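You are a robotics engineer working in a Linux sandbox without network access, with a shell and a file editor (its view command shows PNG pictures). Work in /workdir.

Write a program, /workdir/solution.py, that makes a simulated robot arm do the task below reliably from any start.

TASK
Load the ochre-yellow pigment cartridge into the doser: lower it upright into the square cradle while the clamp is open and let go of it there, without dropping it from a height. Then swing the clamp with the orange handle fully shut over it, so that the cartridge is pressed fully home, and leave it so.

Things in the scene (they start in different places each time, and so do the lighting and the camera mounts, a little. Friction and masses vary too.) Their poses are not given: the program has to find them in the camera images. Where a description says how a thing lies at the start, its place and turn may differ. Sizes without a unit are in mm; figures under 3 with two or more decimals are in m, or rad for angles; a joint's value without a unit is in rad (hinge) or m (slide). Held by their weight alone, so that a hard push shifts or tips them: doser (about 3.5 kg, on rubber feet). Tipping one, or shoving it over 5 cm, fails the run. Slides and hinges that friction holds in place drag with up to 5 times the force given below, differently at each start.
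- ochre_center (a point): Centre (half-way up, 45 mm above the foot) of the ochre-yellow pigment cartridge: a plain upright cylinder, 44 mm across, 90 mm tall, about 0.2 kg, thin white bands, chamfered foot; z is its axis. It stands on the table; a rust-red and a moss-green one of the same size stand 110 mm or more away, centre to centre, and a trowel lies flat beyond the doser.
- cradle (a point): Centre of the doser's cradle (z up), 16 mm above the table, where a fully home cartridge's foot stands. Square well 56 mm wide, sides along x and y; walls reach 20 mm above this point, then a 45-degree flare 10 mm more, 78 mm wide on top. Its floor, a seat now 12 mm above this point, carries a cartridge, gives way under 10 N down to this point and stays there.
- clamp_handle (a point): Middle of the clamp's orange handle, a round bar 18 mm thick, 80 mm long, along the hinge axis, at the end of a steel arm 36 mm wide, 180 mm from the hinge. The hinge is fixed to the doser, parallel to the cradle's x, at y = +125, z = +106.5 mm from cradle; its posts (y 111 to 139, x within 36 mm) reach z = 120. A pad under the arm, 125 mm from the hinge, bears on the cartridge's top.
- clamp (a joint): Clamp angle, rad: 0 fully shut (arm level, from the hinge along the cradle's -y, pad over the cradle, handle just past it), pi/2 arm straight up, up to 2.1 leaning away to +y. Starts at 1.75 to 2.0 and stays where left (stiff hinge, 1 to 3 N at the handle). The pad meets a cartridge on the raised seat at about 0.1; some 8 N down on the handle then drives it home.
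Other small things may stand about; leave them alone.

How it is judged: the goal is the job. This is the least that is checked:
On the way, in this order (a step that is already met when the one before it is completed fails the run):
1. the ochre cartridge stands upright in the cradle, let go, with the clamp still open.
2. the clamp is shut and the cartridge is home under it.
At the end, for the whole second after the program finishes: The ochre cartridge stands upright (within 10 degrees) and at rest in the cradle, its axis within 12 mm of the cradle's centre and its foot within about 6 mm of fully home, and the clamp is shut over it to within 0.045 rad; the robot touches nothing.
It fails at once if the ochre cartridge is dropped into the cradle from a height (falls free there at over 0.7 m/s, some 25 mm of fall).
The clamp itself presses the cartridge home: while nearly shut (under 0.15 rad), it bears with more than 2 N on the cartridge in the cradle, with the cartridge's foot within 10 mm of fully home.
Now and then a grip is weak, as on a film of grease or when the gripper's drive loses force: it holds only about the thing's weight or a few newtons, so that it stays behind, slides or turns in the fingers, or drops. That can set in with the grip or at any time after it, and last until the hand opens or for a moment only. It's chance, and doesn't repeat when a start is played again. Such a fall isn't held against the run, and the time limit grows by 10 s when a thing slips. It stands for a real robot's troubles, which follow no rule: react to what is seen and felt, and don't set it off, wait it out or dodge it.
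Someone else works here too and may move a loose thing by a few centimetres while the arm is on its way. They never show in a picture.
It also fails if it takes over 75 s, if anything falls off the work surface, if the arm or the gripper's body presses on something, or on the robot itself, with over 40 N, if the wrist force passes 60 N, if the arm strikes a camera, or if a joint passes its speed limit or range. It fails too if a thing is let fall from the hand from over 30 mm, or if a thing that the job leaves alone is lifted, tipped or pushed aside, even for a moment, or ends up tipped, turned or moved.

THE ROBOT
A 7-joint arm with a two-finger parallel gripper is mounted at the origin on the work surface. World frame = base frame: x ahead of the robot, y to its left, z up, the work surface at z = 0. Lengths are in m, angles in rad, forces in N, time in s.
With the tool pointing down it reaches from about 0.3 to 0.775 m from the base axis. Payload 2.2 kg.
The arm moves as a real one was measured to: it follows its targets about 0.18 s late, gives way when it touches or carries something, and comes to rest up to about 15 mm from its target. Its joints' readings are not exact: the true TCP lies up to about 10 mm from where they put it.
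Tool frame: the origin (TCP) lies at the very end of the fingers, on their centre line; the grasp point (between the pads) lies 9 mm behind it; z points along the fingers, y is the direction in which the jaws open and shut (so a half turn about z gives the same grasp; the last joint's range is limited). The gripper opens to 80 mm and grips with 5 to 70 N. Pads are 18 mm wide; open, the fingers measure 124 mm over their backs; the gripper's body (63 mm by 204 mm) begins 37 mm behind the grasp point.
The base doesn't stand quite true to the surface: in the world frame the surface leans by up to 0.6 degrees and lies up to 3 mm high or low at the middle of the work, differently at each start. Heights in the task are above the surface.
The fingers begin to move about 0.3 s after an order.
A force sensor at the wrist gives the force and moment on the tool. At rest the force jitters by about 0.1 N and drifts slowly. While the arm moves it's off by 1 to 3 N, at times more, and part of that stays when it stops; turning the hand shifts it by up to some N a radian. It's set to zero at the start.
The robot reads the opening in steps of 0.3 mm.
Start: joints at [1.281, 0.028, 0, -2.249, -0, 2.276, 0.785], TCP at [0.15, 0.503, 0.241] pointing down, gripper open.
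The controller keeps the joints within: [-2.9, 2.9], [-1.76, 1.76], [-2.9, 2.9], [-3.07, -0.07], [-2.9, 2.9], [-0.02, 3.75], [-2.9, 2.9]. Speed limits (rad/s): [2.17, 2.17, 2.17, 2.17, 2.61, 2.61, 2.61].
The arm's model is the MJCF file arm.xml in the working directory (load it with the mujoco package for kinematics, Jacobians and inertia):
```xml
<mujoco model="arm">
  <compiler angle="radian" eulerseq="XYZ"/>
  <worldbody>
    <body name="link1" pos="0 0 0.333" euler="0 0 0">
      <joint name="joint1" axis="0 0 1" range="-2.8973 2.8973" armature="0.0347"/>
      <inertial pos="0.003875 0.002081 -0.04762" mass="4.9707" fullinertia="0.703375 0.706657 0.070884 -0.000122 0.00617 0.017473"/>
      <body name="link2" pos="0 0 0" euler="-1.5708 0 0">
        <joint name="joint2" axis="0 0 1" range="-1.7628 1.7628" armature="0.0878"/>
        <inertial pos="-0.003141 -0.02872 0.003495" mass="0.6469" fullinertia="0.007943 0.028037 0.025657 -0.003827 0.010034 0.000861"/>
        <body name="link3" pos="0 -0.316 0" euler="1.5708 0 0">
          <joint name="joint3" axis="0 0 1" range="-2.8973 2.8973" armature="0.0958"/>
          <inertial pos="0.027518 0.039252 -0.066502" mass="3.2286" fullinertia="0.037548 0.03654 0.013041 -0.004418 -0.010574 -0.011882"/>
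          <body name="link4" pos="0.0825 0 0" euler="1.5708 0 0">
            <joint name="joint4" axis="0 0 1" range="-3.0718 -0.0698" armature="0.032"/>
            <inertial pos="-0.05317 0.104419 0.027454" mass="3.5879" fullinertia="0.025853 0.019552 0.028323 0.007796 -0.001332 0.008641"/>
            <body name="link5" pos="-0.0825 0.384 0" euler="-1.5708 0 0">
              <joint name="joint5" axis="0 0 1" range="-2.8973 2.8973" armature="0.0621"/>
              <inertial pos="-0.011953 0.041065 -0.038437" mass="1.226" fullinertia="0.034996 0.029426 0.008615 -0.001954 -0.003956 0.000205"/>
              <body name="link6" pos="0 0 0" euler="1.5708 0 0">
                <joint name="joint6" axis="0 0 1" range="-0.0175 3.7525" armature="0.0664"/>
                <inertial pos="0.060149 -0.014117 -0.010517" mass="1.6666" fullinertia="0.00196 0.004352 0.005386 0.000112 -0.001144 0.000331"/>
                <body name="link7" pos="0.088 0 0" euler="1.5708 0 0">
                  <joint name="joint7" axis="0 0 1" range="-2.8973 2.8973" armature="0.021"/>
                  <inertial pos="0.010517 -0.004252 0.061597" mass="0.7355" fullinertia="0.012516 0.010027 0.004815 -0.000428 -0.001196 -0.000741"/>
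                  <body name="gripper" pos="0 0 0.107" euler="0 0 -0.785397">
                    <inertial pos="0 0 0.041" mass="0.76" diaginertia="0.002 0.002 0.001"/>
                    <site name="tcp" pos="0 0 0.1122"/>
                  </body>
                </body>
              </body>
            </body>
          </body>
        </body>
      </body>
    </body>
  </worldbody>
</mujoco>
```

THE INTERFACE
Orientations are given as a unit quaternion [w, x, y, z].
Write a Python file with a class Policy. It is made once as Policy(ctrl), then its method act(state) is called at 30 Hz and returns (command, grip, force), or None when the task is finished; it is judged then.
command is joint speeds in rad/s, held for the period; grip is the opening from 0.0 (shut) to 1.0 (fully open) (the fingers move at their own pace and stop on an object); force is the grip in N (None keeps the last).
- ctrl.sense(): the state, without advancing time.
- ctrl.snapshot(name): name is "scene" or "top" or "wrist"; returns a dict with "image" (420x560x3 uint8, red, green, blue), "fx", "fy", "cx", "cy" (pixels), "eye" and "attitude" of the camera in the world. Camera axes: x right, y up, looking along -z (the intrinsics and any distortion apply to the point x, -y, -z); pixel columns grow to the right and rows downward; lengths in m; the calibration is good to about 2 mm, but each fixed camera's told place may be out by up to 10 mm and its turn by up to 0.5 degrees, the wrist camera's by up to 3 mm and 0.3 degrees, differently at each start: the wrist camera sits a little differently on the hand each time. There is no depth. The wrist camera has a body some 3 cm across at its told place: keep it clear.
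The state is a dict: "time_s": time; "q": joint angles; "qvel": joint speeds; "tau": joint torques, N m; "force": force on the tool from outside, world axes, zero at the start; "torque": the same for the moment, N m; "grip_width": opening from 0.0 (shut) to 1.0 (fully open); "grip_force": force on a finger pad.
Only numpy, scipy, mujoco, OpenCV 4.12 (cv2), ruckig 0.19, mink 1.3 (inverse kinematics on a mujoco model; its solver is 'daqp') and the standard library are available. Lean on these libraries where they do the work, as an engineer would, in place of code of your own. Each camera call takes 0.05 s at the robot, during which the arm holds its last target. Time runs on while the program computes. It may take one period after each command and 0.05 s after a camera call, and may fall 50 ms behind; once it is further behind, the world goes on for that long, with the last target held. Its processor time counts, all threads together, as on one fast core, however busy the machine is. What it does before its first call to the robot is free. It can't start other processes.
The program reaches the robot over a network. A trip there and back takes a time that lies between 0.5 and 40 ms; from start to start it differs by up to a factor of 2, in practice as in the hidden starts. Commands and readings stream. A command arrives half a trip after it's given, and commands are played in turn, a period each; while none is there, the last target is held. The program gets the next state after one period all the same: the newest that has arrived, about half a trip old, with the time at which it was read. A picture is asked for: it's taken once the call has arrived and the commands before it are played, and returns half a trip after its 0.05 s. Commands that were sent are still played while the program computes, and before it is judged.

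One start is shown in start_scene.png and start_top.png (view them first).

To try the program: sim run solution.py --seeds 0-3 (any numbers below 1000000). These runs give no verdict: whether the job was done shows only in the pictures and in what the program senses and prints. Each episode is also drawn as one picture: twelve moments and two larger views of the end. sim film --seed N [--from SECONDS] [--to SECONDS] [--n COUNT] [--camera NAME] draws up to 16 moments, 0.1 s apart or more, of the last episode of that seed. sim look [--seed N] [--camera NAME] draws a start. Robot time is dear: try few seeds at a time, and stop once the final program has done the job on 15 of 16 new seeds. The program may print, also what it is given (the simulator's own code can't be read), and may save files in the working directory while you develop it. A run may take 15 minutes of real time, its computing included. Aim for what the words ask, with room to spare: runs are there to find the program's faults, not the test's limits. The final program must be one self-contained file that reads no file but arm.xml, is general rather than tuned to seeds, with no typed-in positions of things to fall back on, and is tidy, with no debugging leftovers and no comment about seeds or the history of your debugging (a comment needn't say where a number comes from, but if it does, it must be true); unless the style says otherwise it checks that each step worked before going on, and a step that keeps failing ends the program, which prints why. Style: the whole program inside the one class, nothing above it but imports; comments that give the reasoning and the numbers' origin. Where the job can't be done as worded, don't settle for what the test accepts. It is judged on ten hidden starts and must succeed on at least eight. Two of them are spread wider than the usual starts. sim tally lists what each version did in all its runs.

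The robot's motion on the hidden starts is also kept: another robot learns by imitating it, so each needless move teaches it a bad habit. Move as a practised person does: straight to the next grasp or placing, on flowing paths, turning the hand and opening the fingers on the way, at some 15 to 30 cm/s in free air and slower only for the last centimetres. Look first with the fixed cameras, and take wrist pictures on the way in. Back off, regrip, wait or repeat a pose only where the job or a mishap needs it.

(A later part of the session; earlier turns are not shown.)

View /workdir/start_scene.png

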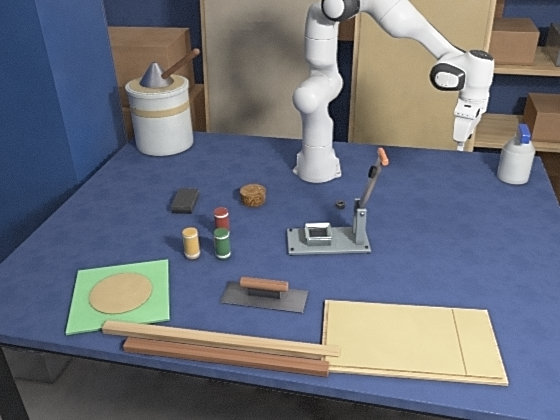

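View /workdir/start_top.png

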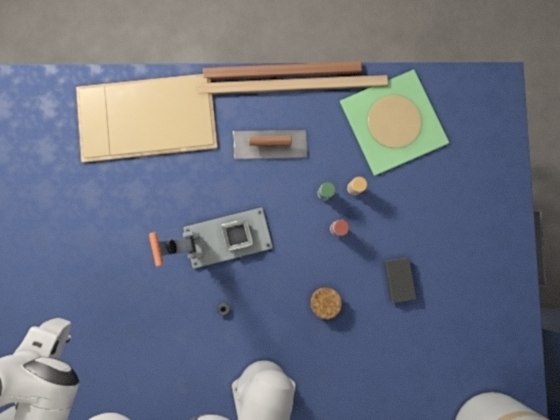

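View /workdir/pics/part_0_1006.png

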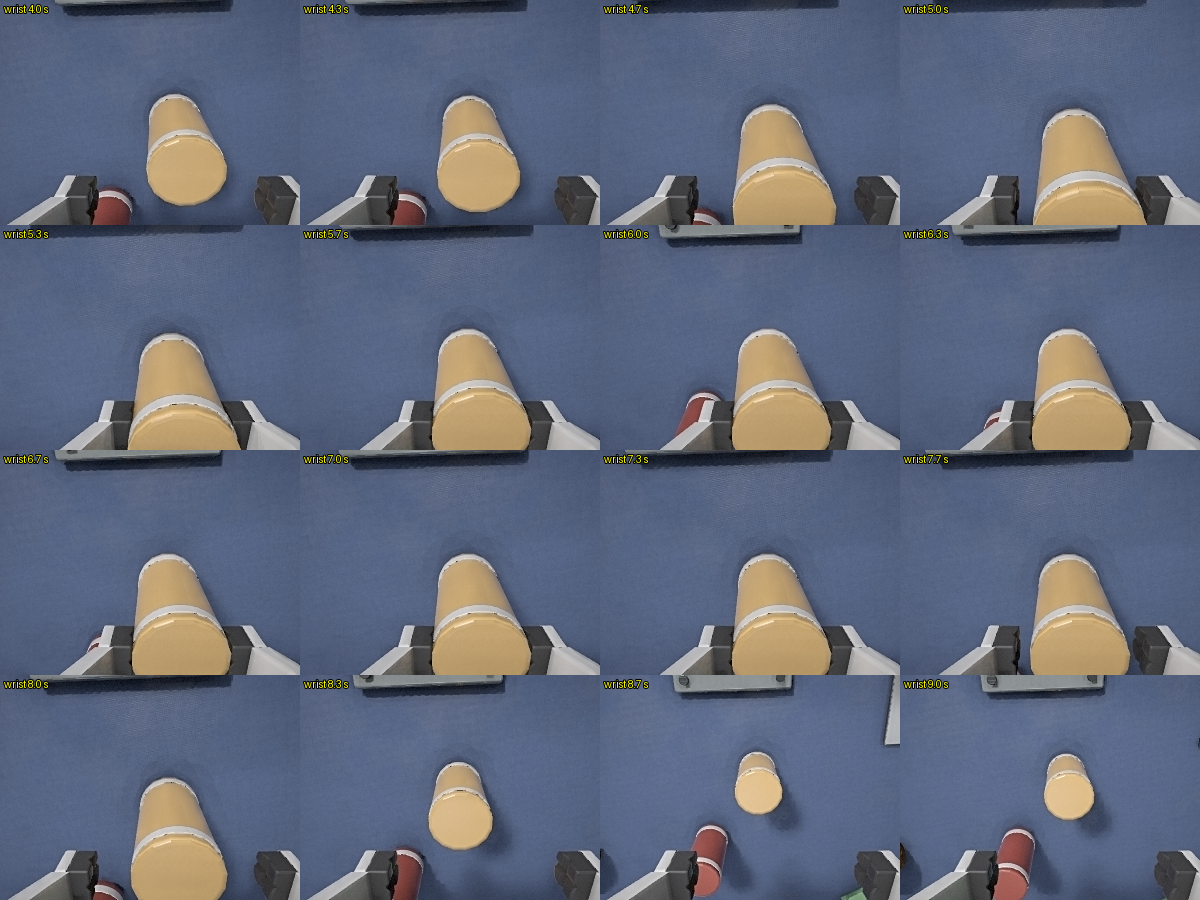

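```bash
cd /workdir && sim run solution.py --seeds 1008-1015
```

```text
seed 1008: ran (18.01 s, 0.05 s of it while the program computed)
  peaks (forces smoothed over 0.04 s; joint_speed as a share of its limit): {'wrist_N': 30.05, 'joint_speed': 0.33}; upsets: ['ochre was moved 19 mm at 3.4 s']
  printed:
    16.6 s: the cartridge is home and the clamp is shut
seed 1009: ran (17.12 s)
  peaks (forces smoothed over 0.04 s; joint_speed as a share of its limit): {'wrist_N': 29.05, 'joint_speed': 0.33}; upsets: ['ochre was moved 32 mm at 3.0 s']
  printed:
    15.8 s: the cartridge is home and the clamp is shut
seed 1010: ran (17.55 s)
  peaks (forces smoothed over 0.04 s; joint_speed as a share of its limit): {'wrist_N': 27.18, 'joint_speed': 0.34}
  printed:
    16.2 s: the cartridge is home and the clamp is shut
seed 1011: ran (17.21 s)
  peaks (forces smoothed over 0.04 s; joint_speed as a share of its limit): {'wrist_N': 29.61, 'joint_speed': 0.36}; upsets: ['ochre was moved 32 mm at 3.6 s']
  printed:
    15.8 s: the cartridge is home and the clamp is shut
seed 1012: ran (17.22 s)
  peaks (forces smoothed over 0.04 s; joint_speed as a share of its limit): {'wrist_N': 24.09, 'joint_speed': 0.34}
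  printed:
    15.8 s: the cartridge is home and the clamp is shut
seed 1013: ran (17.09 s)
  peaks (forces smoothed over 0.04 s; joint_speed as a share of its limit): {'wrist_N': 22.9, 'joint_speed': 0.44}; upsets: ['ochre was moved 30 mm at 3.7 s']
  printed:
    15.7 s: the cartridge is home and the clamp is shut
seed 1014: ran (16.52 s)
  peaks (forces smoothed over 0.04 s; joint_speed as a share of its limit): {'wrist_N': 27.84, 'joint_speed': 0.37}
  printed:
    15.2 s: the cartridge is home and the clamp is shut
seed 1015: ran (17.34 s)
  peaks (forces smoothed over 0.04 s; joint_speed as a share of its limit): {'wrist_N': 31.02, 'joint_speed': 0.33}; upsets: ['ochre was moved 29 mm at 3.3 s']
  printed:
    16.0 s: the cartridge is home and the clamp is shut
seed 1008 drawn, picture: /workdir/pics/film_49_1008.png
seed 1009 drawn, picture: /workdir/pics/film_49_1009.png
seed 1010 drawn, picture: /workdir/pics/film_49_1010.png
seed 1011 drawn, picture: /workdir/pics/film_49_1011.png
seed 1012 drawn, picture: /workdir/pics/film_49_1012.png
seed 1013 drawn, picture: /workdir/pics/film_49_1013.png
seed 1014 drawn, picture: /workdir/pics/film_49_1014.png
seed 1015 drawn, picture: /workdir/pics/film_49_1015.png
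8 run
```

```bash
cd /workdir && sim tally | tail -2; python3 -c "
import cv2,numpy as np
ims=[cv2.imread(f'pics/film_49_{s}.png') for s in range(1008,1016)]
c=[cv2.resize(i[int(i.shape[0]*.6):],None,fx=.8,fy=.8,interpolation=cv2.INTER_AREA) for i in ims]
cv2.imwrite('pics/m2.png',np.vstack([np.hstack(c[i:i+2]) for i in range(0,8,2)]))
"; sim film --seed 1013 --from 10 --to 17 --n 12 --camera scene
```

View /workdir/pics/m2.png

View /workdir/pics/film_49_1013.png

```text
version 10, dev/dbg.py: 1 runs, on seeds 20; peak wrist force 28 N, highest fall 0 mm, largest shift of a thing to be left alone 0 mm
version 11, solution.py as it stands: 16 runs, on seeds 1000-1015; peak wrist force 32 N, highest fall 0 mm, largest shift of a thing to be left alone 0 mm
picture: /workdir/pics/part_1_1013.png
```

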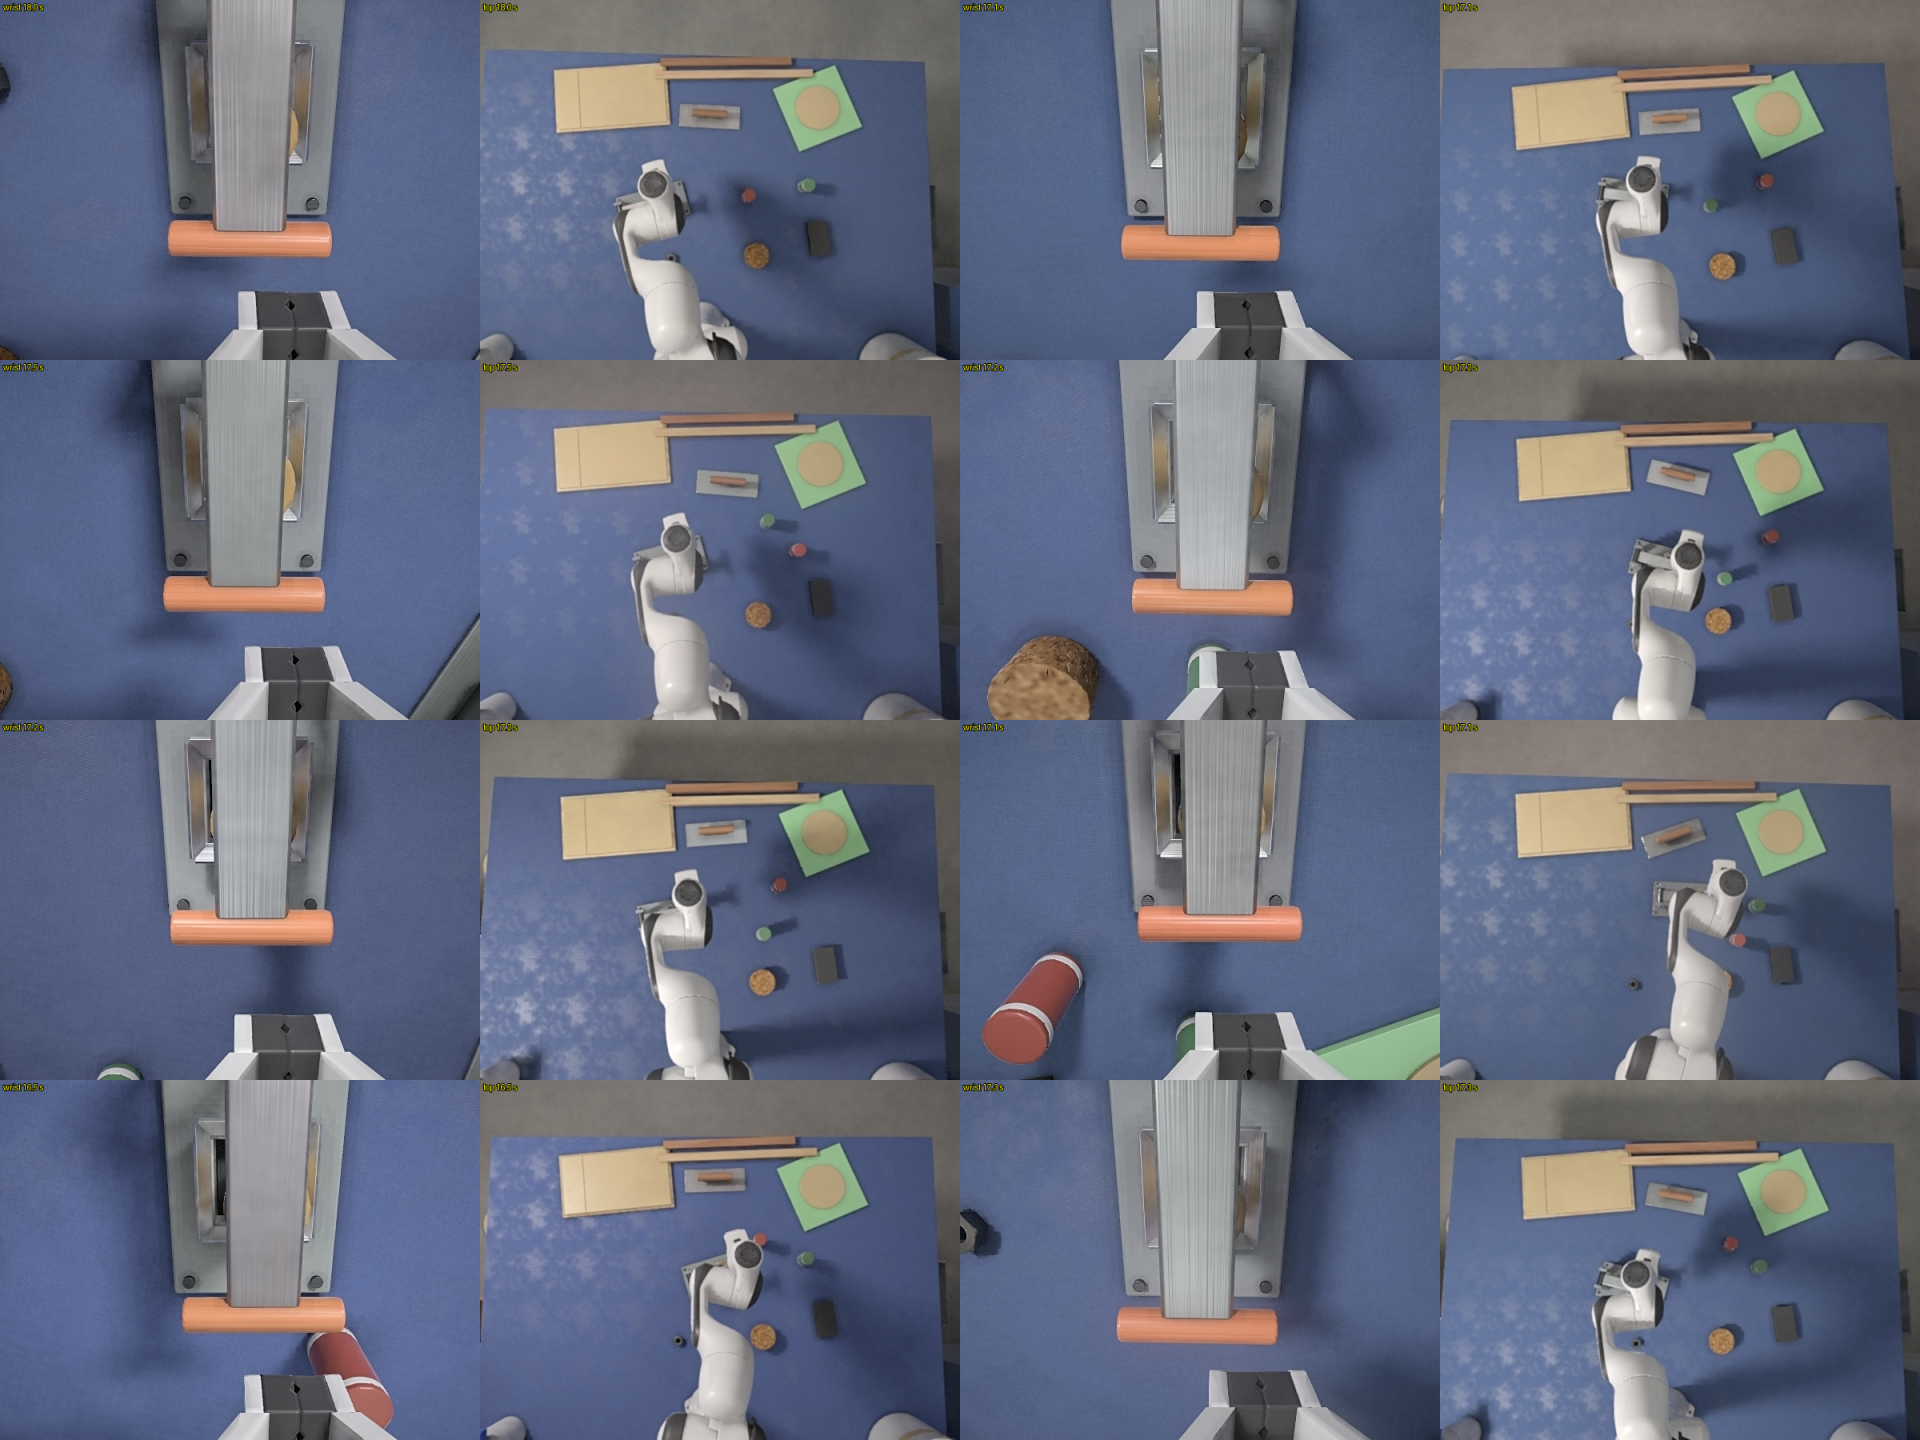

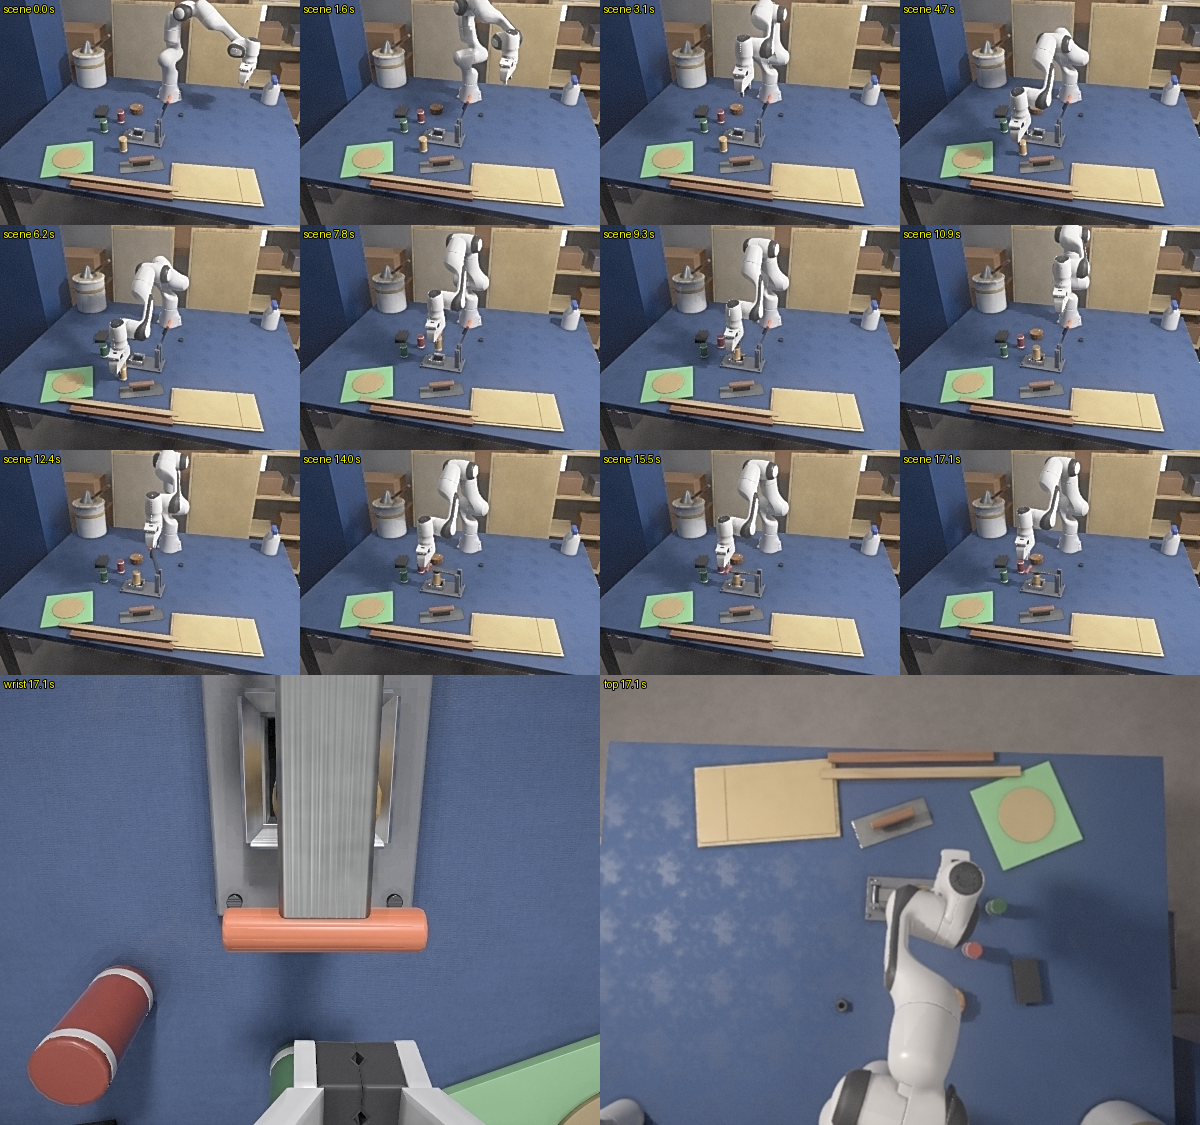

